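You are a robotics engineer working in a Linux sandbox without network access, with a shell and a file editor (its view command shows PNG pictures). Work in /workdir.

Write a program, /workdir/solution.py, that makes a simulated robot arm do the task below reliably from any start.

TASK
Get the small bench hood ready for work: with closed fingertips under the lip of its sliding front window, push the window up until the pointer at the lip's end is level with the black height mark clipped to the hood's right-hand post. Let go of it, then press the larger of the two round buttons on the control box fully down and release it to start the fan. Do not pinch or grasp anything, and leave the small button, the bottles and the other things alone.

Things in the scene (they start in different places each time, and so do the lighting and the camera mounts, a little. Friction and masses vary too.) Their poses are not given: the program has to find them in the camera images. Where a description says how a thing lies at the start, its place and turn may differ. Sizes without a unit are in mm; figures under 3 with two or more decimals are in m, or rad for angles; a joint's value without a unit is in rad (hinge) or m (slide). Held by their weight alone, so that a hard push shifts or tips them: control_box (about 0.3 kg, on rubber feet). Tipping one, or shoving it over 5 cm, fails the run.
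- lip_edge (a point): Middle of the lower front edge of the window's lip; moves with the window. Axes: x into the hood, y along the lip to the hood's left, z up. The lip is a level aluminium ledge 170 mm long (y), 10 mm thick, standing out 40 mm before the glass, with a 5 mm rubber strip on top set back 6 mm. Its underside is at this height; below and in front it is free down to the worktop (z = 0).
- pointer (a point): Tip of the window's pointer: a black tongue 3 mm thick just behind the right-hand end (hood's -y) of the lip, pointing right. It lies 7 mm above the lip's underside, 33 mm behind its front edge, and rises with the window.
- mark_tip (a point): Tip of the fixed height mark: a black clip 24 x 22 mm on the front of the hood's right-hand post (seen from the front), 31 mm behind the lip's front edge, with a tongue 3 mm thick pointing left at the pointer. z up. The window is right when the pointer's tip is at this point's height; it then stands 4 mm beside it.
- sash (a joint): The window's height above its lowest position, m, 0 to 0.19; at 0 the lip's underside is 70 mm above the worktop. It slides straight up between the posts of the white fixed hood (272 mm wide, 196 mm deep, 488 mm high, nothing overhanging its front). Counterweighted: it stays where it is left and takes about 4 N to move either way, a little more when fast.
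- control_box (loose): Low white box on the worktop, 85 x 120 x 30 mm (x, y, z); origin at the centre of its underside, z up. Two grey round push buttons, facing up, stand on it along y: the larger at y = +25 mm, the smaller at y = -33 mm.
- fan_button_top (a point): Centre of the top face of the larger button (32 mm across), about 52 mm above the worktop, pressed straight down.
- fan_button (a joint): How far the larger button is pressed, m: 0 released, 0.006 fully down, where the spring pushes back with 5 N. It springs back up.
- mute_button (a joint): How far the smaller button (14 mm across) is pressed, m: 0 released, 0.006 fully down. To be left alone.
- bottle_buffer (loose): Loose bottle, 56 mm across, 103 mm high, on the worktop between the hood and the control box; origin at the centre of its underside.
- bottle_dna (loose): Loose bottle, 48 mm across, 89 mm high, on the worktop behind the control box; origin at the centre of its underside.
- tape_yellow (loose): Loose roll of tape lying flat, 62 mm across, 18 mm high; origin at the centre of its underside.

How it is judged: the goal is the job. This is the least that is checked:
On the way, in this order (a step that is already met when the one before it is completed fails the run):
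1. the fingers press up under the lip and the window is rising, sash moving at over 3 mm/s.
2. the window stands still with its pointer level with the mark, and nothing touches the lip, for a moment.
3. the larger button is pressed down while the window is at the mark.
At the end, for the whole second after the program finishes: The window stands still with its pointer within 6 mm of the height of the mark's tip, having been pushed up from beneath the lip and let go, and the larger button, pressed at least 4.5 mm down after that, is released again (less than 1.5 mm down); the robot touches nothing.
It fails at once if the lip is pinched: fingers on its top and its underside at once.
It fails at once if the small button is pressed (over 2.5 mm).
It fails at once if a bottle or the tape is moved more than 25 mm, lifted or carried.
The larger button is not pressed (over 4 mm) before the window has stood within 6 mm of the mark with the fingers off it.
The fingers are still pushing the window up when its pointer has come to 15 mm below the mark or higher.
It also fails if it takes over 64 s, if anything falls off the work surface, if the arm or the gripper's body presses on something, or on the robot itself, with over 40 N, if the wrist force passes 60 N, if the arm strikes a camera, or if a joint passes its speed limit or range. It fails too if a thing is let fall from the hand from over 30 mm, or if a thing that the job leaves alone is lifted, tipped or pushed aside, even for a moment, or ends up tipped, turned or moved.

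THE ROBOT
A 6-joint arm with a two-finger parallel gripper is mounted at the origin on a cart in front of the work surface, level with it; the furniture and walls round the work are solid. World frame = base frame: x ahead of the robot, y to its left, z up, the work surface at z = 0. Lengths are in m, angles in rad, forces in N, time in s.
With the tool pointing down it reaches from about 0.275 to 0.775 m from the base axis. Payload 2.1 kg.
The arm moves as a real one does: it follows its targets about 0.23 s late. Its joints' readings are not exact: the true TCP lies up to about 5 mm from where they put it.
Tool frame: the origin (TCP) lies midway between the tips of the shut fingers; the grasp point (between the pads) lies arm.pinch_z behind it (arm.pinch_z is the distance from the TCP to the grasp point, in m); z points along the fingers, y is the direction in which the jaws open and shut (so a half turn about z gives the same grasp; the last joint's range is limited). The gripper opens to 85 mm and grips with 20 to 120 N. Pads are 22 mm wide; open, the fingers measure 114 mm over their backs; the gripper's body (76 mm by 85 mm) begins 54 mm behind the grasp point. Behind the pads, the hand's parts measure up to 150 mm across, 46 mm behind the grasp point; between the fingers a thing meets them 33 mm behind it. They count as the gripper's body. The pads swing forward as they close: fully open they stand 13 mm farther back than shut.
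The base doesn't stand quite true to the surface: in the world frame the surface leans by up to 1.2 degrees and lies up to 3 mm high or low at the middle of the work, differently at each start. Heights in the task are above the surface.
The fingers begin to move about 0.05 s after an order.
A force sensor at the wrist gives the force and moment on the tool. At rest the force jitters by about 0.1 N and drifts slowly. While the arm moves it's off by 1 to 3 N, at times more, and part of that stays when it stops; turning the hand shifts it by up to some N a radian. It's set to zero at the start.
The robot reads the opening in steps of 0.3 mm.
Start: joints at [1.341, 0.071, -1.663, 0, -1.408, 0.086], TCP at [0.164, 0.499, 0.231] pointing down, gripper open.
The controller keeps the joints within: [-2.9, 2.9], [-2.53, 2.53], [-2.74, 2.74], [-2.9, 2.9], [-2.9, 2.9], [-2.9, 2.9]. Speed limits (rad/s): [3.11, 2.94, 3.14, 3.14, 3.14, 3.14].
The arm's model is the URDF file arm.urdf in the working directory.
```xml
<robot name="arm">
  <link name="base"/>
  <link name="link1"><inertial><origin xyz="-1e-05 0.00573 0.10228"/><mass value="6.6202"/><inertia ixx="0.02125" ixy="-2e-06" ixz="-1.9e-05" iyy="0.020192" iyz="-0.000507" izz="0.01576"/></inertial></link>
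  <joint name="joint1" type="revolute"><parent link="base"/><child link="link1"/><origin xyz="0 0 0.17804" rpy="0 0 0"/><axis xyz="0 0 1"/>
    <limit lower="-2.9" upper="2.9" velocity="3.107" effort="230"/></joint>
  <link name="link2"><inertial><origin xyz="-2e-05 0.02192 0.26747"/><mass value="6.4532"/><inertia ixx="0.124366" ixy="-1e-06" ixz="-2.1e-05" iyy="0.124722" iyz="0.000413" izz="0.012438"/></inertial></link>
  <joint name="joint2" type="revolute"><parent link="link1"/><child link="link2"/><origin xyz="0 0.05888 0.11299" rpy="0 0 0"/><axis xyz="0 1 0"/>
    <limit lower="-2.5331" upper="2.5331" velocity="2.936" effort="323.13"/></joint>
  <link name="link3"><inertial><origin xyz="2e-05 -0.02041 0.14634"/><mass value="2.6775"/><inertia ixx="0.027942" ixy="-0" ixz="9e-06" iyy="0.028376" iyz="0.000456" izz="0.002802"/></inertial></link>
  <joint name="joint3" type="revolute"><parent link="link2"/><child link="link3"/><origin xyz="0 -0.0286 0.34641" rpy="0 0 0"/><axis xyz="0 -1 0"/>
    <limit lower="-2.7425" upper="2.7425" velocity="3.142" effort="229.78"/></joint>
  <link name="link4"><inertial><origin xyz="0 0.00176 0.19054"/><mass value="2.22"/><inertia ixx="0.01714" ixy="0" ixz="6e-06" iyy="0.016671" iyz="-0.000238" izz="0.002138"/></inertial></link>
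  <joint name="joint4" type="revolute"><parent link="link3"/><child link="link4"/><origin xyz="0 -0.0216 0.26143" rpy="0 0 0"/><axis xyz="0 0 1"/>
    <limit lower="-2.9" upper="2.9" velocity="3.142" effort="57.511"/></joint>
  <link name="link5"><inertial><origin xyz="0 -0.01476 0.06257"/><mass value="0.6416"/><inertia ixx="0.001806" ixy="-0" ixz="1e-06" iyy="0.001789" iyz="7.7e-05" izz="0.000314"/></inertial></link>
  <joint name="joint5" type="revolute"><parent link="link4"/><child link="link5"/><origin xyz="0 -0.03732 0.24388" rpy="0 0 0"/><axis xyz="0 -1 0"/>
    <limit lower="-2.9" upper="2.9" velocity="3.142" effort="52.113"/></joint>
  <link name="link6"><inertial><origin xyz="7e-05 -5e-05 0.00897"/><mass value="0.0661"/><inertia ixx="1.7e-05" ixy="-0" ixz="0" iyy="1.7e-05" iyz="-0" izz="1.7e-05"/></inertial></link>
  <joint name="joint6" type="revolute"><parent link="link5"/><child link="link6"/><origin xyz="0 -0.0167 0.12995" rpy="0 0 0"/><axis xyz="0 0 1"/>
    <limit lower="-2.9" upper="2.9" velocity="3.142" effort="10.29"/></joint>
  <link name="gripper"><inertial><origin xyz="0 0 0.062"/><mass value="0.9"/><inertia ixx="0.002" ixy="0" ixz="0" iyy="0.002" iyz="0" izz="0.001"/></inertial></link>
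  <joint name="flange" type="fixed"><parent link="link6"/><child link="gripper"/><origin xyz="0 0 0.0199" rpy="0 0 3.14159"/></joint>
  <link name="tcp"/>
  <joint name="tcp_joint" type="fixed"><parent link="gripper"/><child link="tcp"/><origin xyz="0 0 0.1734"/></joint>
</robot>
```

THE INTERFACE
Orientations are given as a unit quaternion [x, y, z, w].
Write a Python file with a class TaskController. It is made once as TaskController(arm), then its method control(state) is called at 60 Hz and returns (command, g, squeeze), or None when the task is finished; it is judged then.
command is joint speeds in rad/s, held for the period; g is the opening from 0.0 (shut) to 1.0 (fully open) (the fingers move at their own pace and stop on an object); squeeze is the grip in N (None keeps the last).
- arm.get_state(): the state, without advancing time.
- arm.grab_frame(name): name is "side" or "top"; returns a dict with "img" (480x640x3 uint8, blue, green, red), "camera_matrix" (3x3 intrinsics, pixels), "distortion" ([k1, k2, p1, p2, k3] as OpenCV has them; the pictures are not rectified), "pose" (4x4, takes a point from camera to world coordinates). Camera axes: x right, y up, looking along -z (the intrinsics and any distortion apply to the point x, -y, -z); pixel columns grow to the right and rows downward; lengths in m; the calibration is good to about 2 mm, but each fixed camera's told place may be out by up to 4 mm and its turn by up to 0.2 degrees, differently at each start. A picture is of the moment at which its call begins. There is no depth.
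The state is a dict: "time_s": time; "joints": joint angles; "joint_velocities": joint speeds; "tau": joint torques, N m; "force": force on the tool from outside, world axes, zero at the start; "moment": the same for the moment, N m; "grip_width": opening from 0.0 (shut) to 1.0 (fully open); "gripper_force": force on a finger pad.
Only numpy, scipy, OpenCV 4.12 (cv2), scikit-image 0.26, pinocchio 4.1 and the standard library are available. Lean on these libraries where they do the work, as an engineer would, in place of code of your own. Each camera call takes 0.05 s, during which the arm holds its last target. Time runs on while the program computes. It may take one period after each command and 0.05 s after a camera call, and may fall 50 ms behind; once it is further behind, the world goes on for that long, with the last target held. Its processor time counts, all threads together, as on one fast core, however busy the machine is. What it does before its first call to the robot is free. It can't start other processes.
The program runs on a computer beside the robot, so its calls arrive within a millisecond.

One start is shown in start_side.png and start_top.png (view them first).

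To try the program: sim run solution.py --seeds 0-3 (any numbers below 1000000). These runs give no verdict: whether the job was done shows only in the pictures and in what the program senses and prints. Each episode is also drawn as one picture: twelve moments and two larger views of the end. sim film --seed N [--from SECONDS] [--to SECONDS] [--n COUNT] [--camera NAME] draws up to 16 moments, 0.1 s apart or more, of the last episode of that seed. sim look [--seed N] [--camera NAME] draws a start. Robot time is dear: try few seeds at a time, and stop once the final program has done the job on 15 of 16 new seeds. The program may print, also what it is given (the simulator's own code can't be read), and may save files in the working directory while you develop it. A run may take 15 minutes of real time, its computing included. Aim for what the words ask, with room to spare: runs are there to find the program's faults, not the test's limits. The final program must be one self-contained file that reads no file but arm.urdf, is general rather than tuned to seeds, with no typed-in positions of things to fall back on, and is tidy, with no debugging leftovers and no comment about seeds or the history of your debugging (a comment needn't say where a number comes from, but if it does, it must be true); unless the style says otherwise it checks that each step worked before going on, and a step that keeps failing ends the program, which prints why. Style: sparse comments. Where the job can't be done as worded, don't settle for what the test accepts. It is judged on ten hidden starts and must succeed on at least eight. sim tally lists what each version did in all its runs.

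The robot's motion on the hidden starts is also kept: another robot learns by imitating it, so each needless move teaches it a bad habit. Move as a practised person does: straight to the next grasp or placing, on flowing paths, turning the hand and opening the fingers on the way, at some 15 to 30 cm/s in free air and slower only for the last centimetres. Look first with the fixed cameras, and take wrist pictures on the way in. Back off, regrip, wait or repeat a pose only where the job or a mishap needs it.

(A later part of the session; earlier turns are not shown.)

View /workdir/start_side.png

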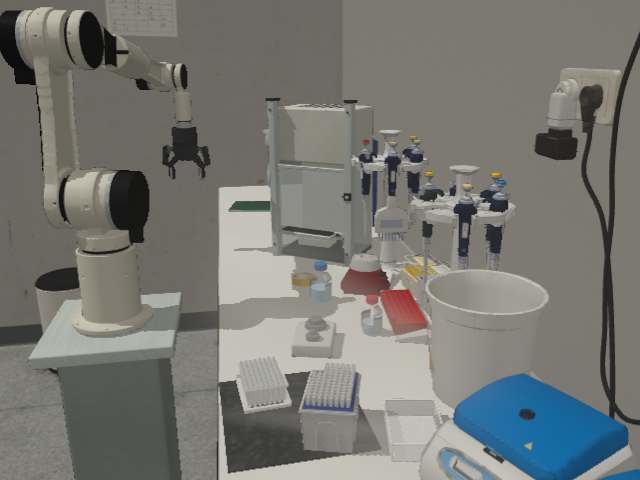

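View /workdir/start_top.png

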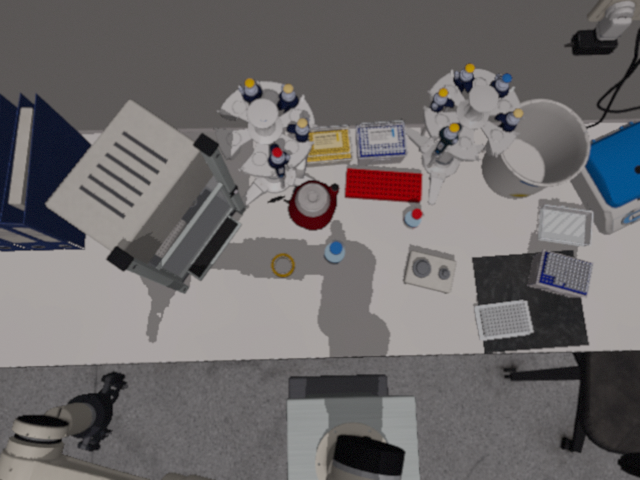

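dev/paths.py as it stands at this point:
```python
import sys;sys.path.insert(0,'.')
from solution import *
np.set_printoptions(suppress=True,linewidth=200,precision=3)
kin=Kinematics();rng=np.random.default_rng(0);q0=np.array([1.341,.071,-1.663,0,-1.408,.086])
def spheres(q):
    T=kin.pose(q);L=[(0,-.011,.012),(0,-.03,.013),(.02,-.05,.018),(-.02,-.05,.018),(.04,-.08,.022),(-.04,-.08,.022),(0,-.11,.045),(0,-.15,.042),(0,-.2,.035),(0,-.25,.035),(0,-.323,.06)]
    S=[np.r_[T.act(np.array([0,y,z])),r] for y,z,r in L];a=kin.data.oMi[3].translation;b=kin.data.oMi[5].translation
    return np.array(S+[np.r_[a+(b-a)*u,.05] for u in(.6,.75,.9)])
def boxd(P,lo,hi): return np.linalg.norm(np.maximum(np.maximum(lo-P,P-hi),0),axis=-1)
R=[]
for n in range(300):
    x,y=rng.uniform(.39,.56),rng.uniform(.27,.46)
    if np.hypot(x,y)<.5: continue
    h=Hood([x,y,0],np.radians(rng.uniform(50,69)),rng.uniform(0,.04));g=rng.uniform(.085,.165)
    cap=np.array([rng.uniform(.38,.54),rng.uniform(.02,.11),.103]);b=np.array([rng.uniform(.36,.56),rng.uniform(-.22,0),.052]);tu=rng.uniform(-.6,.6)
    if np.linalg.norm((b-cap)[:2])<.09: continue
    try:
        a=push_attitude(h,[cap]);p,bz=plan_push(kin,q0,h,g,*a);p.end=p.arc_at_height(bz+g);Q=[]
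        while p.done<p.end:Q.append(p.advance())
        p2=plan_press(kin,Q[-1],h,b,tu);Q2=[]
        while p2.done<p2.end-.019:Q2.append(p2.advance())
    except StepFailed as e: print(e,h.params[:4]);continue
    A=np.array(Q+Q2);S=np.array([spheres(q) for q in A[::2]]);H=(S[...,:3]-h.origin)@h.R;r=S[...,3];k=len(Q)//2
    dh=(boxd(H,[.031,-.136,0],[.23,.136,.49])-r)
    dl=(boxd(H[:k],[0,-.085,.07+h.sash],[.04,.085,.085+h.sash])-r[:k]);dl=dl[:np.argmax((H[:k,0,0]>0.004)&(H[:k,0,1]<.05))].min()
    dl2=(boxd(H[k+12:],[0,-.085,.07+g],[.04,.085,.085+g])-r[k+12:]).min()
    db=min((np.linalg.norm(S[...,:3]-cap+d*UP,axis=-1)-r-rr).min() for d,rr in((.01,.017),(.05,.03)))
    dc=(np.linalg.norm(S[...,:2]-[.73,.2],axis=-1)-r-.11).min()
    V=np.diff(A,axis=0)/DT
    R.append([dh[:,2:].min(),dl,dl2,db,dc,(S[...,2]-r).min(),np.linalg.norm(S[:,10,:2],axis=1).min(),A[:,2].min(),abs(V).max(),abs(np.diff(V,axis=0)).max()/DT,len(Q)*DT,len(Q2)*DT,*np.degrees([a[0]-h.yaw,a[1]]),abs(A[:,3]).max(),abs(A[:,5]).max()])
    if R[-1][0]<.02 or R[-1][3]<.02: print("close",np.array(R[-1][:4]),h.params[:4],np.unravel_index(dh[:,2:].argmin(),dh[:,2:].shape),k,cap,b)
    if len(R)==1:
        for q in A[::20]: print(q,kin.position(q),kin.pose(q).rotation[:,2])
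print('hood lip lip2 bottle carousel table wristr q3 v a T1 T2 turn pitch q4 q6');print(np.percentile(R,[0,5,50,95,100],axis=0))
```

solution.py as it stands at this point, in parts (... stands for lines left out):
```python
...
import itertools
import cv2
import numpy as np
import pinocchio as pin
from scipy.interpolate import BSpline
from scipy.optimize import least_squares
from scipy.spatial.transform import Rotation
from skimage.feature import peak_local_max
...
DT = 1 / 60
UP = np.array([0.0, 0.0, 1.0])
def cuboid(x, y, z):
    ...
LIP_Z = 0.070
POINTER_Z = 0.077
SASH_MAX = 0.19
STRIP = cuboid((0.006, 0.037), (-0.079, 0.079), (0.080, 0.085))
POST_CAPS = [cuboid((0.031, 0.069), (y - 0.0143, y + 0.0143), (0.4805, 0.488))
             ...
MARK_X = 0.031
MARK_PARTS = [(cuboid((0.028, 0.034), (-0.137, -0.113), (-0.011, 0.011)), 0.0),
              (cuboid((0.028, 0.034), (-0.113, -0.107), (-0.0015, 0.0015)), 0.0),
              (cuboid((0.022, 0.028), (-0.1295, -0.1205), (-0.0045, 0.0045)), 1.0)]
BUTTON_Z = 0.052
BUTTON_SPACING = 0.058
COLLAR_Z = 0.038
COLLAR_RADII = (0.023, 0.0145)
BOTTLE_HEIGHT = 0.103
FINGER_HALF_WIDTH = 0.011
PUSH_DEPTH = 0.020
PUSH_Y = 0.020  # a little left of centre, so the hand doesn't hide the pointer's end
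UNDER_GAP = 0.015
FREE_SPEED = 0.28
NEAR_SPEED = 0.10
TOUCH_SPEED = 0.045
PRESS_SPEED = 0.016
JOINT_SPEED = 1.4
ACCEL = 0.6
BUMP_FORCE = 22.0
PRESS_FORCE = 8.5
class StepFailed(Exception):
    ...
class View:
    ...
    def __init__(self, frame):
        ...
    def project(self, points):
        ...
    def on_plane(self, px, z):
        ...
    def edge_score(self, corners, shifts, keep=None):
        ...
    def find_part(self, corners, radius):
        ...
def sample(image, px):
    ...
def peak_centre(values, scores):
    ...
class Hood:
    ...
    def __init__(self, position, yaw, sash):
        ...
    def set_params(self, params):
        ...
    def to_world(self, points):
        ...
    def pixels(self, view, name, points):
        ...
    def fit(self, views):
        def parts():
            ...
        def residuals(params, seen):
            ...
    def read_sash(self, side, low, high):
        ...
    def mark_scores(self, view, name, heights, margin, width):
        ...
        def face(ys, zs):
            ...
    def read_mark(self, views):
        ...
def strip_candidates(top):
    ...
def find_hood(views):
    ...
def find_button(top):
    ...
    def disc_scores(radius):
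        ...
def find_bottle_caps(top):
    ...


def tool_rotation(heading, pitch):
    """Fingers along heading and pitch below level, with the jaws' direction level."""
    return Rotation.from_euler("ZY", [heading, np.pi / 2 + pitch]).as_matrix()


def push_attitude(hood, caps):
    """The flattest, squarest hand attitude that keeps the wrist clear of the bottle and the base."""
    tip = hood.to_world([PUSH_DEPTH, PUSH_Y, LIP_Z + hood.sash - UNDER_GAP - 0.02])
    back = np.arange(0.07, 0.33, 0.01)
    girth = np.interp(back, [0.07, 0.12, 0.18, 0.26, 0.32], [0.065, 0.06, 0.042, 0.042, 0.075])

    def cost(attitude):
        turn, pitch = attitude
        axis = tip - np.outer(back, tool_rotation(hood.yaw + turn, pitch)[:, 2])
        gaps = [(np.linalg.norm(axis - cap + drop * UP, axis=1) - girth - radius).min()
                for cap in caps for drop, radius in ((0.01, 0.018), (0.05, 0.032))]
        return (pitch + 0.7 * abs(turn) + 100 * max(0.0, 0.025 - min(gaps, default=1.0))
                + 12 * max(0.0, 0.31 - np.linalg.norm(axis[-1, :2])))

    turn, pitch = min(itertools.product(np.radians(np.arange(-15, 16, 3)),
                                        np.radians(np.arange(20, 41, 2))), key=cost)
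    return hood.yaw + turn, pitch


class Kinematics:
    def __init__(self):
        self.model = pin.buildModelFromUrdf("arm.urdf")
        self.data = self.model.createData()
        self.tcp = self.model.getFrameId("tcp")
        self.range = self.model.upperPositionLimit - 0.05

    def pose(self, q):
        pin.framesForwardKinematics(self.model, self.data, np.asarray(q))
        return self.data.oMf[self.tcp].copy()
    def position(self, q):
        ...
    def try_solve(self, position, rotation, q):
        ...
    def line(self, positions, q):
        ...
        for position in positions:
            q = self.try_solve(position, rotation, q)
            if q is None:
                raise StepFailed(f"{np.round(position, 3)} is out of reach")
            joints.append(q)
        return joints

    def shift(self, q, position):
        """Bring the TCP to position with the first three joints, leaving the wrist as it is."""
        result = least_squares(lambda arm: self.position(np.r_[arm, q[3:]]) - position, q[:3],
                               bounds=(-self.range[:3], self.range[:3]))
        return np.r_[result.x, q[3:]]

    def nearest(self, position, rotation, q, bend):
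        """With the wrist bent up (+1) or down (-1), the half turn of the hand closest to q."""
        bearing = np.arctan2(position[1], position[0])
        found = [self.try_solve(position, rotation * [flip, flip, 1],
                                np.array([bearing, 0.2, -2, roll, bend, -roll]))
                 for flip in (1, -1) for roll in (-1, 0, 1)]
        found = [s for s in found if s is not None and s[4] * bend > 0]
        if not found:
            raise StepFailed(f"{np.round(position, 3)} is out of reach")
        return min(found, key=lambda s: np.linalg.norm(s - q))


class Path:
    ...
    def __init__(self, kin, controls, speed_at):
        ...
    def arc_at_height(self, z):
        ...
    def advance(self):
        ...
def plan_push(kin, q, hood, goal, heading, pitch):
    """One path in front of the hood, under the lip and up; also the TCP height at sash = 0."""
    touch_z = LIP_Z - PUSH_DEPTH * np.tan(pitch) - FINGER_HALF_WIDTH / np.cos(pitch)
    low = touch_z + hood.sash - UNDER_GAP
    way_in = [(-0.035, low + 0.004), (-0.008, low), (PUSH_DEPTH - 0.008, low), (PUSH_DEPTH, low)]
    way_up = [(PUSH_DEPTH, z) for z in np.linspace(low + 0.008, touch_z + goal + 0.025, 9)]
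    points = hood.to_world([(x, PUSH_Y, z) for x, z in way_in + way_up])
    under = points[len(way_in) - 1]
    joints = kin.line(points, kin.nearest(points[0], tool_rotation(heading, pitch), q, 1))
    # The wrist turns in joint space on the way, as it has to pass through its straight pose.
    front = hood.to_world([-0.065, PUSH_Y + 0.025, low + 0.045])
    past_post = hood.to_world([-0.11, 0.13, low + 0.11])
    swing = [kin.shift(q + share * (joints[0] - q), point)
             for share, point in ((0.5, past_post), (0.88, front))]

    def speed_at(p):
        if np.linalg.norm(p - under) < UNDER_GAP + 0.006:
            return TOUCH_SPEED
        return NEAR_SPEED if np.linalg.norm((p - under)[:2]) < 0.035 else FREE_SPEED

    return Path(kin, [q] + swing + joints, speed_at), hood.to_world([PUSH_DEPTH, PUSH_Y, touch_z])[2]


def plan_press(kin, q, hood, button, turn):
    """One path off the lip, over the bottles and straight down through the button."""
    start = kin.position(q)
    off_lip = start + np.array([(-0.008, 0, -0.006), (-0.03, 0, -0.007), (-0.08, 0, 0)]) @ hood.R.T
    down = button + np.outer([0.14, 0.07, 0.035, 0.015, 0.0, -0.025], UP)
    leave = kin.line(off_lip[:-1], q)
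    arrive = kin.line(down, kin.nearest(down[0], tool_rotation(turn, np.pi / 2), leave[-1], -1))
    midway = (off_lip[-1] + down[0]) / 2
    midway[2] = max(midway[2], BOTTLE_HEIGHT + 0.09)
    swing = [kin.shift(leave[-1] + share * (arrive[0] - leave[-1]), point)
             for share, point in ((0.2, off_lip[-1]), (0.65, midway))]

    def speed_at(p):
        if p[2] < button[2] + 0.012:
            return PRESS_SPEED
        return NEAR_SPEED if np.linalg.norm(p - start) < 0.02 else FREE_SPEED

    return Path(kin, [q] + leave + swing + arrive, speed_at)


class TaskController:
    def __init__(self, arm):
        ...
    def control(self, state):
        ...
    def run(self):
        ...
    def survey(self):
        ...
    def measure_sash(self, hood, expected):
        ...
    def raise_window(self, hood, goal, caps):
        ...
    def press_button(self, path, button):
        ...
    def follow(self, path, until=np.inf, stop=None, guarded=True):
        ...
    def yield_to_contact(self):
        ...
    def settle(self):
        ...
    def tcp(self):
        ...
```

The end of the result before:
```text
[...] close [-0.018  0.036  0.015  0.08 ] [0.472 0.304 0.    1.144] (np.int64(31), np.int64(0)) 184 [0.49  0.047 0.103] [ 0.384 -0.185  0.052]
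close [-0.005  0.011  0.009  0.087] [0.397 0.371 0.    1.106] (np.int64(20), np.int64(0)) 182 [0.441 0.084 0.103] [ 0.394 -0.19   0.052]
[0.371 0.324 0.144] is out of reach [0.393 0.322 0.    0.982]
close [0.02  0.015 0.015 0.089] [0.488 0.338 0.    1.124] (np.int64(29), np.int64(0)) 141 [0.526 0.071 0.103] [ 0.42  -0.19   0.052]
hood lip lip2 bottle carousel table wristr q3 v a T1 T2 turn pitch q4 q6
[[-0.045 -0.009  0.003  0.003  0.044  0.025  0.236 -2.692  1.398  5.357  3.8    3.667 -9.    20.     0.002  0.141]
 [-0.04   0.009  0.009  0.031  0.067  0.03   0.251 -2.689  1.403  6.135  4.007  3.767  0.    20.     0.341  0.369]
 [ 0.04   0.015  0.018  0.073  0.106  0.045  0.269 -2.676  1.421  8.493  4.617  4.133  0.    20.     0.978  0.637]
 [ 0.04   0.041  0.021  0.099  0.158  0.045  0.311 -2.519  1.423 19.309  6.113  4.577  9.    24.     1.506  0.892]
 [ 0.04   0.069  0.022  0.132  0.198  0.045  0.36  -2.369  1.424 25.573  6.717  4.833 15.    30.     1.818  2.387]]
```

```bash
cd /workdir; python3 - <<'E'
from dev.ed import Ed
with Ed() as rep:
    rep('''    def nearest(self, position, rotation, q, bend):
        """With the wrist bent up (+1) or down (-1), the half turn of the hand closest to q."""''','''    def nearest(self, position, rotation, q, roll):
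        """The half turn of the hand closest to q, searched from the given forearm roll."""''')
    rep('''np.array([bearing, 0.2, -2, roll, bend, -roll]))
                 for flip in (1, -1) for roll in (-1, 0, 1)]
        found = [s for s in found if s is not None and s[4] * bend > 0]''','''np.array([bearing - 0.2 * roll, 0.2, -2.1, roll, -1, spin]))
                 for flip in (1, -1) for spin in (-1, 1)]
        found = [s for s in found if s is not None and s[4] < 0]''')
    rep("tool_rotation(heading, pitch), q, 1))","tool_rotation(heading, pitch), q, 2.1))")
    rep("np.pi / 2), leave[-1], -1))","np.pi / 2), leave[-1], 0))")
    rep('''    # The wrist turns in joint space on the way, as it has to pass through its straight pose.
    front = hood.to_world([-0.065, PUSH_Y + 0.025, low + 0.045])
    past_post = hood.to_world([-0.11, 0.13, low + 0.11])
    swing = [kin.shift(q + share * (joints[0] - q), point)
             for share, point in ((0.5, past_post), (0.88, front))]
''','''    past_post = hood.to_world([-0.10, 0.14, low + 0.11])
    front = hood.to_world([-0.07, PUSH_Y + 0.025, low + 0.04])
    swing = [kin.between(q, joints[0], 0.5, past_post), kin.between(q, joints[0], 0.88, front)]
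''')
    rep('''    swing = [kin.shift(leave[-1] + share * (arrive[0] - leave[-1]), point)
             for share, point in ((0.2, off_lip[-1]), (0.65, midway))]
''','''    swing = [kin.between(leave[-1], arrive[0], 0.15, off_lip[-1]),
             kin.between(leave[-1], arrive[0], 0.6, midway)]
''')
    rep('''    def shift(self, q, position):
        """Bring the TCP to position with the first three joints, leaving the wrist as it is."""
''','''    def between(self, first, last, share, position):
        """The wrist's joints part way from first to last, with the TCP at position."""
        q = first + share * (last - first)
        q[4] *= 1 - 1.6 * share * (1 - share)  # a straighter wrist swings the hand out less
''')
s=open('dev/paths.py').read()
s=s.replace("(.02,-.05,.018),(-.02,-.05,.018),(.04,-.08,.022),(-.04,-.08,.022)","(.025,-.05,.018),(-.025,-.05,.018),(.045,-.08,.022),(-.045,-.08,.022)")
s=s.replace("a=kin.data.oMi[3].translation;b=kin.data.oMi[5].translation","M=kin.data.oMi[4]").replace("[np.r_[a+(b-a)*u,.05] for u in(.6,.75,.9)]","[np.r_[M.act(np.array([0,y,z])),.05] for y,z in((0,0),(0,.1),(0,.18),(.02,.244))]")
open('dev/paths.py','w').write(s)
E
export OMP_NUM_THREADS=1; python3 dev/paths.py | tail -70
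```

```text
[ 1.34   0.071 -1.664  0.001 -1.407  0.086] [0.163 0.499 0.231] [-0.001  0.    -1.   ]
[ 1.19  -0.04  -1.815  0.182 -1.293  0.112] [0.176 0.472 0.208] [-0.133  0.136 -0.982]
[ 0.836 -0.259 -2.152  0.631 -1.041  0.175] [0.215 0.431 0.17 ] [-0.204  0.533 -0.821]
[ 0.513 -0.368 -2.418  1.093 -0.851  0.24 ] [0.285 0.389 0.141] [ 0.044  0.79  -0.611]
[ 0.266 -0.279 -2.542  1.543 -0.779  0.303] [0.355 0.34  0.109] [ 0.332  0.819 -0.469]
[ 0.132  0.048 -2.49   1.974 -0.851  0.364] [0.425 0.312 0.072] [ 0.52   0.767 -0.375]
[ 0.146  0.295 -2.386  2.206 -0.909  0.385] [0.469 0.318 0.04 ] [ 0.593  0.729 -0.343]
[ 0.193  0.343 -2.331  2.257 -0.888  0.38 ] [0.485 0.336 0.037] [ 0.594  0.728 -0.342]
[ 0.221  0.361 -2.3    2.279 -0.87   0.383] [0.494 0.348 0.038] [ 0.594  0.728 -0.342]
[ 0.227  0.308 -2.31   2.257 -0.84   0.425] [0.495 0.35  0.052] [ 0.594  0.728 -0.342]
[ 0.233  0.213 -2.331  2.209 -0.792  0.502] [0.495 0.35  0.077] [ 0.593  0.729 -0.342]
[ 0.244  0.088 -2.351  2.13  -0.727  0.623] [0.495 0.35  0.11 ] [ 0.593  0.729 -0.342]
[ 0.259 -0.03  -2.36   2.032 -0.665  0.764] [0.495 0.35  0.144] [ 0.593  0.729 -0.342]
[ 0.277 -0.139 -2.361  1.915 -0.61   0.923] [0.495 0.35  0.177] [ 0.593  0.729 -0.342]
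[ 0.291 -0.209 -2.355  1.822 -0.576  1.046] [0.495 0.35  0.2  ] [ 0.593  0.729 -0.343]
[ 0.264 -0.254 -2.401  1.797 -0.598  1.054] [0.484 0.336 0.196] [ 0.593  0.729 -0.344]
[ 0.208 -0.491 -2.515  1.504 -0.592  1.29 ] [0.454 0.285 0.198] [ 0.599  0.696 -0.397]
[ 0.098 -0.602 -2.504  1.053 -0.634  1.656] [0.465 0.194 0.194] [ 0.613  0.577 -0.539]
[ 0.    -0.505 -2.34   0.639 -0.793  1.992] [0.482 0.103 0.194] [ 0.528  0.425 -0.735]
[-0.061 -0.25  -2.07   0.306 -1.035  2.263] [0.496 0.011 0.189] [ 0.307  0.24  -0.921]
[-0.1    0.028 -1.828  0.054 -1.233  2.467] [ 0.505 -0.079  0.17 ] [ 0.058  0.046 -0.997]
[-0.108  0.15  -1.836  0.    -1.156  2.512] [ 0.506 -0.1    0.106] [ 0.  0. -1.]
[-0.108  0.199 -1.863  0.    -1.079  2.512] [ 0.506 -0.1    0.069] [ 0.  0. -1.]
[-0.108  0.211 -1.868  0.    -1.062  2.512] [ 0.506 -0.1    0.06 ] [ 0.  0. -1.]
[-0.108  0.219 -1.871  0.    -1.051  2.512] [ 0.506 -0.1    0.055] [ 0.  0. -1.]
[-0.108  0.227 -1.874  0.    -1.041  2.512] [ 0.506 -0.1    0.05 ] [ 0.  0. -1.]
close [0.031 0.011 0.021 0.005] [0.529 0.271 0.    1.157] (np.int64(146), np.int64(1)) 146 [0.408 0.098 0.103] [ 0.468 -0.154  0.052]
close [0.036 0.015 0.023 0.008] [0.512 0.273 0.    1.124] (np.int64(141), np.int64(1)) 141 [0.391 0.096 0.103] [ 0.373 -0.144  0.052]
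close [0.036 0.014 0.025 0.019] [0.557 0.351 0.    1.15 ] (np.int64(140), np.int64(1)) 141 [0.444 0.065 0.103] [ 0.4   -0.016  0.052]
close [0.008 0.015 0.019 0.102] [0.415 0.28  0.    1.148] (np.int64(16), np.int64(8)) 139 [0.499 0.038 0.103] [ 0.377 -0.182  0.052]
close [0.025 0.015 0.024 0.017] [0.427 0.296 0.    1.136] (np.int64(15), np.int64(8)) 126 [0.382 0.104 0.103] [ 0.424 -0.035  0.052]
close [0.02  0.015 0.02  0.035] [0.416 0.326 0.    1.199] (np.int64(13), np.int64(8)) 138 [0.406 0.067 0.103] [ 0.552 -0.194  0.052]
close [0.018 0.013 0.022 0.027] [0.401 0.303 0.    1.088] (np.int64(14), np.int64(8)) 125 [0.381 0.102 0.103] [ 0.528 -0.199  0.052]
[0.404 0.472 0.05 ] is out of reach [0.407 0.444 0.    0.875]
close [0.029 0.015 0.024 0.019] [0.447 0.276 0.    1.194] (np.int64(17), np.int64(8)) 118 [0.431 0.108 0.103] [ 0.372 -0.018  0.052]
close [0.014 0.015 0.018 0.113] [0.401 0.317 0.    1.181] (np.int64(13), np.int64(8)) 129 [0.536 0.103 0.103] [ 0.545 -0.13   0.052]
hood lip lip2 bottle carousel table wristr q3 v a T1 T2 turn pitch q4 q6
[[ 0.008  0.007  0.018  0.005  0.047  0.024  0.214 -2.678  1.239  4.874  3.633  3.383 -9.    20.     1.4    0.42 ]
 [ 0.032  0.014  0.02   0.028  0.077  0.03   0.225 -2.651  1.4    5.232  3.75   3.567  0.    20.     1.701  0.733]
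 [ 0.04   0.015  0.021  0.064  0.135  0.045  0.25  -2.56   1.42   6.619  4.267  4.05   0.    20.     2.099  0.959]
 [ 0.04   0.015  0.023  0.106  0.193  0.045  0.325 -2.343  1.424  9.755  4.833  4.5   12.    24.8    2.532  2.491]
 [ 0.04   0.015  0.025  0.13   0.21   0.045  0.362 -2.229  1.436 12.109  5.717  4.717 15.    36.     2.747  2.64 ]]
```

```bash
cd /workdir; python3 - <<'E'
from dev.ed import Ed
with Ed() as rep:
    a=rep.s.index("def push_attitude");b=rep.s.index("class Kinematics")
    rep(rep.s[a:b],'''def push_attitude(hood, caps):
    """The flattest, squarest hand attitude that suits the arm and clears the bottle."""
    tip = hood.to_world([PUSH_DEPTH, PUSH_Y, LIP_Z + hood.sash - UNDER_GAP - 0.02])
    bearing = np.arctan2(tip[1], tip[0])
    back = np.arange(0.07, 0.33, 0.01)
    girth = np.interp(back, [0.07, 0.12, 0.18, 0.26, 0.32], [0.065, 0.06, 0.042, 0.042, 0.075])

    def cost(attitude):
        turn, pitch = attitude
        axis = tip - np.outer(back, tool_rotation(hood.yaw + turn, pitch)[:, 2])
        swept = np.array([axis, axis - 0.05 * hood.R[:, 0]])
        gap = min(((np.linalg.norm(swept - cap + drop * UP, axis=2) - girth - radius).min()
                   for cap in caps for drop, radius in ((0.01, 0.018), (0.05, 0.032))), default=1)
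        near_bottle = max(0, 0.025 - gap)
        near_base = max(0, 0.29 - np.linalg.norm(axis[-1, :2]))
        near_roll_limit = max(0, bearing + 0.25 - hood.yaw - turn)
        return pitch + abs(turn) + 100 * near_bottle + 12 * near_base + 3 * near_roll_limit

    turn, pitch = min(itertools.product(np.radians(np.arange(-12, 19, 3)),
                                        np.radians(np.arange(20, 39, 2))), key=cost)
    return hood.yaw + turn, pitch


''')
    rep("[-0.10, 0.14, low + 0.11]","[-0.115, 0.15, low + 0.11]")
E
export OMP_NUM_THREADS=1; python3 dev/paths.py | tail -n +26
cat > dev/mk.sh <<'E'
cat solution.py dev/log_tail.py > dev/logged.py
E
cat > dev/log_tail.py <<'E'

import pickle
_T=TaskController
class TaskController(_T):
    def __init__(s,arm):
        super().__init__(arm); s.log=[]; s.frames=[]
        class A:
            get_state=staticmethod(arm.get_state)
            @staticmethod
            def grab_frame(n):
                f=arm.grab_frame(n); s.frames.append((n,s.state['time_s'],f)); return f
        s.arm=A
    def survey(s):
        r=super().survey(); s.sv=(r[0].params,)+r[1:]; print('hood',r[0].params[:7].round(3),'goal %.4f'%r[1],r[2][0].round(3),np.degrees(np.array(push_attitude(r[0],r[3]))-[r[0].yaw,0]).round()); return r
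    def measure_sash(s,h,e):
        r=super().measure_sash(h,e); print('t %.2f exp %.4f sash %.4f tcp-sash %.4f'%(s.state['time_s'],e,r[0],r[1]-r[0])); return r
    def control(s,st):
        r=super().control(st); s.log.append(np.r_[st['time_s'],st['joints'],s.target,st['force'],st['grip_width']])
        if r is None:
            s.arm.grab_frame('side');s.arm.grab_frame('top')
            k="%.5f"%s.frames[0][2]['pose'][0,3];print('KEY',k)
            pickle.dump((np.array(s.log),s.frames,getattr(s,'sv',None)),open('/workdir/data/run_%s.pkl'%k,'wb'))
        return r
E
cat > dev/go.sh <<'E'
sh dev/mk.sh; sim run dev/logged.py --seeds $1 | awk '/^seed/{s=$2; sub(":","",s)} /KEY/{system("mv data/run_"$2".pkl data/r"s".pkl");next} {print}'
E
sh dev/go.sh 0; python3 -c "import matplotlib"
```

```text
[-0.108  0.227 -1.874  0.    -1.041  2.512] [ 0.506 -0.1    0.05 ] [ 0.  0. -1.]
close [0.034 0.014 0.024 0.019] [0.557 0.351 0.    1.15 ] (np.int64(141), np.int64(1)) 141 [0.444 0.065 0.103] [ 0.4   -0.016  0.052]
close [0.006 0.015 0.019 0.102] [0.415 0.28  0.    1.148] (np.int64(16), np.int64(8)) 138 [0.499 0.038 0.103] [ 0.377 -0.182  0.052]
close [0.019 0.015 0.02  0.035] [0.416 0.326 0.    1.199] (np.int64(14), np.int64(8)) 138 [0.406 0.067 0.103] [ 0.552 -0.194  0.052]
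close [0.017 0.014 0.023 0.042] [0.401 0.303 0.    1.088] (np.int64(13), np.int64(8)) 124 [0.381 0.102 0.103] [ 0.528 -0.199  0.052]
close [0.012 0.015 0.02  0.113] [0.401 0.317 0.    1.181] (np.int64(13), np.int64(8)) 129 [0.536 0.103 0.103] [ 0.545 -0.13   0.052]
hood lip lip2 bottle carousel table wristr q3 v a T1 T2 turn pitch q4 q6
[[  0.006   0.004   0.018   0.019   0.043   0.022   0.215  -2.681   1.106   4.927   3.617   3.35  -12.     20.      1.149   0.716]
 [  0.031   0.014   0.02    0.035   0.075   0.03    0.22   -2.678   1.4     5.259   3.767   3.578  -3.     20.      1.731   0.786]
 [  0.04    0.015   0.022   0.064   0.135   0.045   0.249  -2.563   1.42    6.639   4.267   4.033   0.     20.      2.099   0.982]
 [  0.04    0.015   0.024   0.107   0.196   0.045   0.315  -2.356   1.423  10.229   4.756   4.483  12.     28.      2.325   2.512]
 [  0.04    0.015   0.026   0.132   0.21    0.045   0.362  -2.237   1.43   11.512   4.9     4.717  18.     38.      2.372   2.692]]
seed 0: ran (12.72 s, 0.09 s of it while the program computed)
  peaks (forces smoothed over 0.04 s; joint_speed as a share of its limit): {'wrist_N': 14.0, 'joint_speed': 0.44}
  printed:
    hood [ 0.507  0.306  0.004  0.922 -0.007  0.009  0.006] goal 0.1366 [ 0.486 -0.038  0.052] [ 0. 20.]
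    t 4.41 exp 0.0993 sash 0.0991 tcp-sash 0.0556
    t 5.44 exp 0.1366 sash 0.1355 tcp-sash 0.0561
    t 5.69 exp 0.1366 sash 0.1356 tcp-sash 0.0562
    Done: pointer -1.0 mm from the mark, fan button pressed and released.
seed 0 drawn, picture: /workdir/pics/film_17_0.png
1 run
Traceback (most recent call last):
  File "<string>", line 1, in <module>
    import matplotlib
ModuleNotFoundError: No module named 'matplotlib'
```

View /workdir/pics/film_17_0.png

```bash
cd /workdir; cat > dev/show.py <<'E'
import sys,pickle;sys.path.insert(0,'.')
from solution import *
np.set_printoptions(suppress=True,linewidth=200,precision=1)
L,F,sv=pickle.load(open(f'data/r{sys.argv[1]}.pkl','rb'));k=Kinematics()
for r in L[::int(sys.argv[2])]:
    if r[0]>=float(sys.argv[3]): p=k.position(r[1:7]);print('%.2f'%r[0],p*1e3,(k.position(r[7:13])-p)*1e3,r[13:16],'%.2f'%r[16])
E
python3 dev/show.py 0 6 0
```

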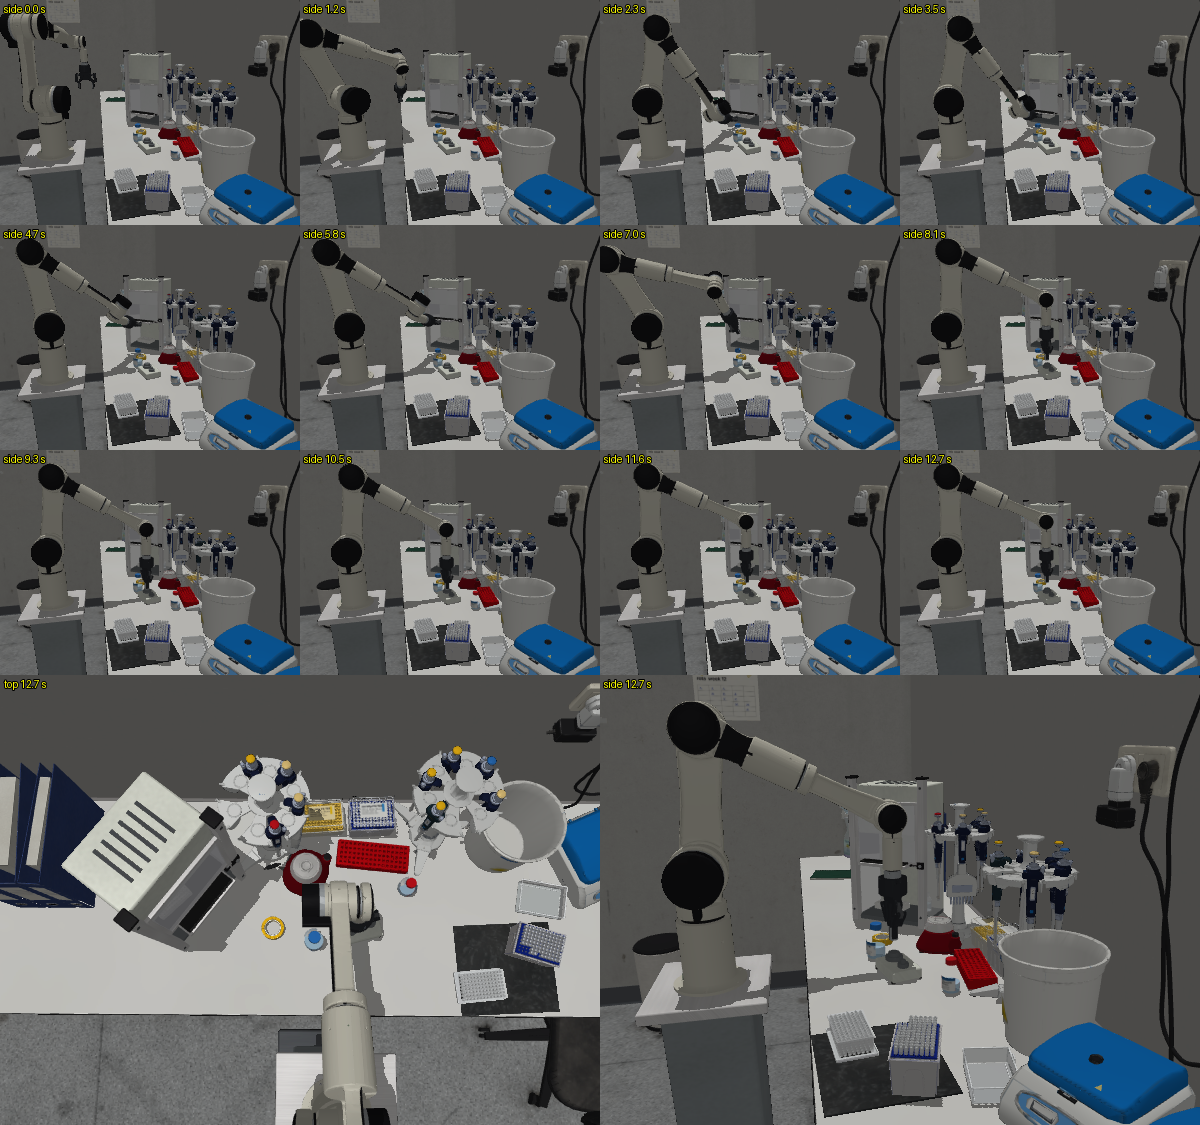

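```text
0.00 [163.5 498.9 231.2] [ 0.1 -0.1 -0.1] [0. 0. 0.] 1.00
0.29 [163.5 498.9 231.3] [ 2.2 -4.1 -2. ] [ 0.  -0.2 -0.2] 0.93
0.39 [163.7 498.6 231.1] [  6.6 -12.5  -5.9] [-1.1  0.4  0.9] 0.78
0.49 [165.3 494.6 228.5] [ 11.7 -21.9  -9.8] [-0.2  1.1  0.3] 0.61
0.59 [169.2 486.6 224.3] [ 17.1 -31.7 -15. ] [-2.1  1.2 -0.9] 0.42
0.69 [175.2 474.5 218. ] [ 23.2 -38.3 -19.6] [-1.8  1.7  0.2] 0.24
0.79 [183.6 458.4 209.5] [ 29.3 -38.1 -21.3] [-1.1  1.3 -1. ] 0.05
0.89 [194.5 441.3 200.4] [ 36.2 -35.3 -21.9] [-0.6 -1.3 -1.8] 0.00
0.99 [207.7 425.7 191.3] [ 43.6 -34.2 -22.6] [ 0.1  0.5 -0.8] 0.00
1.09 [224.  411.7 182.1] [ 49.1 -35.1 -23. ] [-0.1 -0.4  0.1] 0.00
1.19 [243.2 398.  172.8] [ 51.3 -36.7 -23.2] [ 1.  -0.7 -0.3] 0.00
1.29 [264.3 384.  163.6] [ 51.3 -38.3 -23.7] [-1.6 -1.5 -0.2] 0.00
1.39 [285.9 369.3 154.3] [ 50.8 -39.  -24.5] [ 0.5  1.  -0.9] 0.00
1.49 [307.6 354.3 145.1] [ 51.1 -37.6 -25.7] [1.  0.4 0.1] 0.00
1.59 [329.4 339.7 136. ] [ 53.  -32.2 -27.6] [-0.7  0.7  0.7] 0.00
1.69 [351.5 326.9 126.3] [ 54.9 -26.  -29.6] [-0.3 -1.8 -1.1] 0.00
1.79 [373.8 316.3 114.8] [ 53.6 -21.6 -29.6] [-2.  -0.3 -1.4] 0.00
1.89 [396.2 307.6 102.8] [ 49.1 -17.1 -29.3] [ 2.  -0.8 -0.1] 0.00
1.99 [417.3 300.4  90.8] [ 42.9  -9.8 -28.6] [ 0.4 -0.3 -0.4] 0.00
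2.09 [436.2 295.4  79.2] [ 35.7   0.3 -26. ] [ 0.  -0.7 -0.8] 0.00
2.19 [452.3 294.   67.9] [ 28.5   9.2 -19.5] [-0.9 -0.9 -0.9] 0.00
2.29 [465.3 295.9  58.1] [ 21.5  14.9 -11.1] [ 0.7 -0.2 -0.5] 0.00
2.39 [475.3 300.8  51.7] [15.5 15.6 -5. ] [-0.7 -1.4 -1.7] 0.00
2.49 [482.7 307.1  49.1] [10.9 12.9 -2.7] [-1.  -0.8 -1.6] 0.00
2.59 [488.2 313.   48.3] [ 8.1 10.7 -1.8] [-0.6 -0.6 -0.7] 0.00
2.69 [492.2 317.8  48. ] [ 6.8  9.5 -1.5] [-0.6 -0.7 -0.9] 0.00
2.79 [495.4 322.   47.7] [ 6.2  8.9 -0.8] [-0.1 -0.4 -1.3] 0.00
2.89 [498.2 325.8  47.4] [5.2 7.4 2.6] [-0.2 -1.4 -0.4] 0.00
2.99 [500.5 329.3  47.6] [3.1 4.2 6.8] [-0.2 -1.1 -0.9] 0.00
3.09 [501.7 331.5  49.2] [1.9 2.  9.7] [ 0.1  0.4 -1. ] 0.00
3.19 [503.1 332.6  53.4] [ 0.5  0.9 10. ] [-0.4 -1.3 -0.6] 0.00
3.29 [504.2 333.1  58.5] [-0.6  0.3  9.6] [-0.1 -0.7 -0.7] 0.00
3.39 [504.  333.   62.2] [-0.3  0.3 14.5] [ 0.9 -0.1 -5.3] 0.00
3.49 [503.7 332.9  67. ] [-0.   0.4 19.7] [ 2.7  0.2 -6.7] 0.00
3.59 [503.7 332.8  74.6] [-0.   0.3 22.2] [ 2.3 -1.7 -6.8] 0.00
3.69 [503.8 332.7  83.8] [-0.1  0.3 22.9] [ 1.3 -4.1 -6.6] 0.00
3.79 [503.8 332.6  93.5] [-0.1  0.3 23.3] [ 1.1 -4.9 -6.4] 0.00
3.89 [503.8 332.5 103.3] [-0.1  0.3 23.4] [ 1.4 -4.5 -7.4] 0.00
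3.99 [503.9 332.4 113.2] [-0.1  0.3 23.5] [ 0.7 -3.7 -6. ] 0.00
4.09 [503.9 332.3 123.2] [-0.1  0.3 23.6] [ 1.3 -5.1 -6.5] 0.00
4.19 [503.9 332.1 133.1] [-0.1  0.3 23.6] [ 1.8 -5.7 -6.7] 0.00
4.29 [503.9 332.  143.1] [-0.1  0.3 23.6] [ 1.1 -4.7 -6.8] 0.00
4.39 [503.9 331.9 153.1] [-0.1  0.4 21.9] [ 0.5 -4.2 -7.1] 0.00
4.54 [504.  331.8 167.1] [-0.2  0.4 16.5] [-0.1 -6.5 -6.1] -0.00
4.64 [503.9 331.6 173.8] [-0.1  0.5 15.7] [ 2.7 -4.2 -6.4] 0.00
4.74 [503.8 331.6 180.4] [ 0.1  0.6 11.8] [ 3.6 -3.6 -5.7] 0.00
4.84 [503.7 331.6 186.2] [0.2 0.5 6.1] [ 1.9 -6.1 -5.4] 0.00
4.94 [503.7 331.6 189.5] [0.2 0.5 2.8] [ 1.6 -6.  -4.8] 0.00
5.04 [503.7 331.5 190.8] [0.2 0.6 1.4] [ 1.6 -5.7 -5.2] 0.00
5.14 [503.7 331.5 191.4] [0.2 0.6 0.9] [ 1.7 -5.2 -5.4] 0.00
5.24 [503.7 331.5 191.6] [0.2 0.6 0.7] [ 2.  -5.4 -4.8] 0.00
5.34 [503.7 331.5 191.6] [0.2 0.6 0.6] [ 1.7 -5.6 -4.8] 0.00
5.44 [503.7 331.5 191.7] [0.1 0.5 0.5] [ 1.6 -5.4 -4.7] 0.00
5.59 [503.7 331.5 191.7] [-2.2 -2.6 -1.9] [ 1.5 -5.4 -4.9] 0.00
5.69 [503.3 331.4 191.8] [-7.4 -9.7 -4.6] [ 1.8 -1.2 -3. ] 0.00
5.84 [499.3 327.2 189.8] [-10.1 -13.5  -2.9] [ 0.4 -0.8 -1.2] 0.00
5.94 [495.4 321.9 187.9] [-16.6 -19.6  -0. ] [ 1.  -0.5 -0.4] 0.00
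6.04 [488.9 314.1 186.7] [-21.9 -28.2   2.1] [ 1.  -0.6 -0.3] 0.00
6.14 [479.3 303.4 186.9] [-19.4 -38.    1.1] [-1.1  0.1 -0.3] 0.00
6.24 [469.4 289.  187.9] [-11.7 -46.3  -1.7] [-1.9 -1.  -0. ] 0.00
6.34 [462.4 271.4 188.4] [ -3.9 -52.3  -3.6] [-1.7 -1.3  0.4] 0.00
6.44 [459.  251.  187.5] [  1.9 -55.9  -3.2] [-1.3 -0.7 -1.7] 0.00
6.54 [458.5 228.4 185.9] [  5.4 -57.6  -1.3] [-1.9 -2.8 -0.2] 0.00
6.64 [459.4 205.3 184.4] [  7.8 -59.1   0.7] [ 0.5 -1.5 -0.1] 0.00
6.74 [461.9 181.8 184.6] [  8.4 -61.2   0.5] [-0.2 -1.4  0.6] 0.00
6.84 [465.  157.8 185.4] [  8.2 -64.9  -1.4] [ 1.2 -1.8  1.5] 0.00
6.94 [468.1 132.6 185.5] [  7.8 -67.6  -3. ] [ 0.  -0.3  1.3] 0.00
7.04 [471.2 106.  184.4] [  7.4 -68.8  -3.9] [ 0.1 -1.7  1.4] 0.00
7.14 [474.   78.2 182.5] [  7.4 -68.7  -5.2] [-0.4  0.6  3. ] 0.00
7.24 [476.8  49.8 180.2] [  7.7 -66.7 -10.1] [ 0.6  0.6 -1.3] 0.00
7.34 [479.9  21.6 176.5] [  7.  -56.  -23.4] [ 2.8 -1.4  1.1] 0.00
7.44 [483.5  -3.8 168.4] [  3.6 -34.2 -36.9] [-0.3  1.3  0.2] 0.00
7.54 [485.7 -21.3 153.5] [  1.  -16.7 -41. ] [ 1.2  0.2 -0.3] 0.00
7.64 [485.7 -30.6 135.9] [  0.7  -7.4 -39.2] [-0.1 -1.  -0.9] 0.00
7.74 [486.5 -34.9 119.6] [ -0.3  -3.1 -35.9] [-0.   0.3  0.1] 0.00
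7.84 [486.5 -36.7 104.1] [ -0.4  -1.3 -30.1] [0.9 0.1 0.3] 0.00
7.94 [486.4 -37.5  90.5] [ -0.3  -0.5 -23.3] [-0.2  0.1  0.4] 0.00
8.04 [486.3 -37.8  79.6] [ -0.1  -0.2 -15.9] [ 0.3  0.1 -0.7] 0.00
8.14 [486.1 -38.   71.8] [-0.  -0.  -9.8] [-0.4 -0.5 -0.3] 0.00
8.24 [486.2 -38.1  67.1] [-0.   0.1 -6.6] [ 0.2 -0.4  0.2] 0.00
8.34 [486.3 -38.1  64.2] [-0.2  0.1 -5.3] [-0.1 -0.8  0.9] 0.00
8.44 [486.4 -38.1  62. ] [-0.3  0.1 -4.7] [-0.2 -0.6  0.1] 0.00
8.54 [486.3 -38.1  60. ] [-0.2  0.1 -4.3] [ 0.5 -0.1 -0.1] 0.00
8.64 [486.3 -38.1  58.1] [-0.1  0.1 -4. ] [ 0.2 -1.  -0.2] 0.00
8.74 [486.2 -38.1  56.4] [-0.1  0.1 -3.9] [ 0.7 -0.3  0.1] 0.00
8.84 [486.3 -38.1  54.8] [-0.1  0.1 -3.7] [-0.3  0.2  1.6] 0.00
8.94 [486.3 -38.1  53.3] [-0.1  0.1 -2.5] [-0.7  0.1  2.6] 0.00
9.04 [486.3 -38.1  52.1] [-0.1  0.1 -1.6] [-0.7  0.3  3.6] 0.00
9.14 [486.3 -38.1  51.4] [-0.1  0.1 -1.2] [-0.6  0.6  4. ] 0.00
9.24 [486.3 -38.1  50.9] [-0.1  0.1 -1. ] [-0.8  0.8  4.1] 0.00
9.34 [486.3 -38.1  50.5] [-0.1  0.1 -0.9] [-0.5  1.   4.4] 0.00
9.44 [486.3 -38.1  50.2] [-0.1  0.1 -0.9] [-0.8  1.   4.9] 0.00
9.54 [486.3 -38.1  49.8] [-0.1  0.1 -0.8] [-0.4  0.4  4.4] 0.00
9.64 [486.3 -38.   49.6] [-0.1  0.  -0.8] [-0.7  0.4  8.2] 0.00
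9.74 [486.3 -38.   49.5] [-0.1  0.  -0.7] [-2.1  0.7 10.8] 0.00
9.84 [486.3 -38.   49.5] [-0.1  0.  -0.7] [-2.5  0.7 12.5] 0.00
9.94 [486.4 -38.   49.5] [-0.2  0.  -0.7] [-2.7  0.9 13. ] 0.00
10.04 [486.3 -38.   49.4] [-0.2  0.  -0.7] [-3.   0.8 13.5] 0.00
10.14 [486.4 -38.   49.5] [-0.2  0.  -0.7] [-3.1  0.9 13.6] 0.00
10.24 [486.3 -38.   49.4] [-0.2  0.  -0.7] [-3.   0.8 13.7] 0.00
10.34 [486.4 -38.   49.5] [-0.1  0.   0.3] [-3.   0.8 13.6] 0.00
10.44 [486.4 -38.   49.4] [0.1 0.1 6.8] [-3.   0.9 13.7] 0.00
10.54 [486.2 -38.   50.1] [ 0.5  0.1 17.8] [ 3.4 -0.   4.4] 0.00
10.64 [485.6 -38.1  55.3] [ 0.9  0.1 22.7] [ 2.4 -2.   1. ] -0.00
10.74 [485.5 -38.1  64.3] [ 0.9  0.1 20.7] [ 0.7 -1.1  0.2] 0.00
10.84 [486.4 -38.   74.1] [-0.1  0.  14.7] [ 0.1 -0.9 -0.7] 0.00
10.94 [486.7 -38.   81.6] [-0.5  0.   7.9] [ 0.7 -0.7 -0.5] 0.00
11.04 [486.6 -38.   85.9] [-0.4  0.   3.5] [ 0.7 -0.6  0.1] 0.00
11.14 [486.3 -38.1  87.7] [-0.1  0.1  1.7] [-0.3 -0.5 -0.1] 0.00
11.24 [486.1 -38.   88.4] [0.1 0.1 1. ] [ 0.1 -0.3 -0.6] 0.00
```

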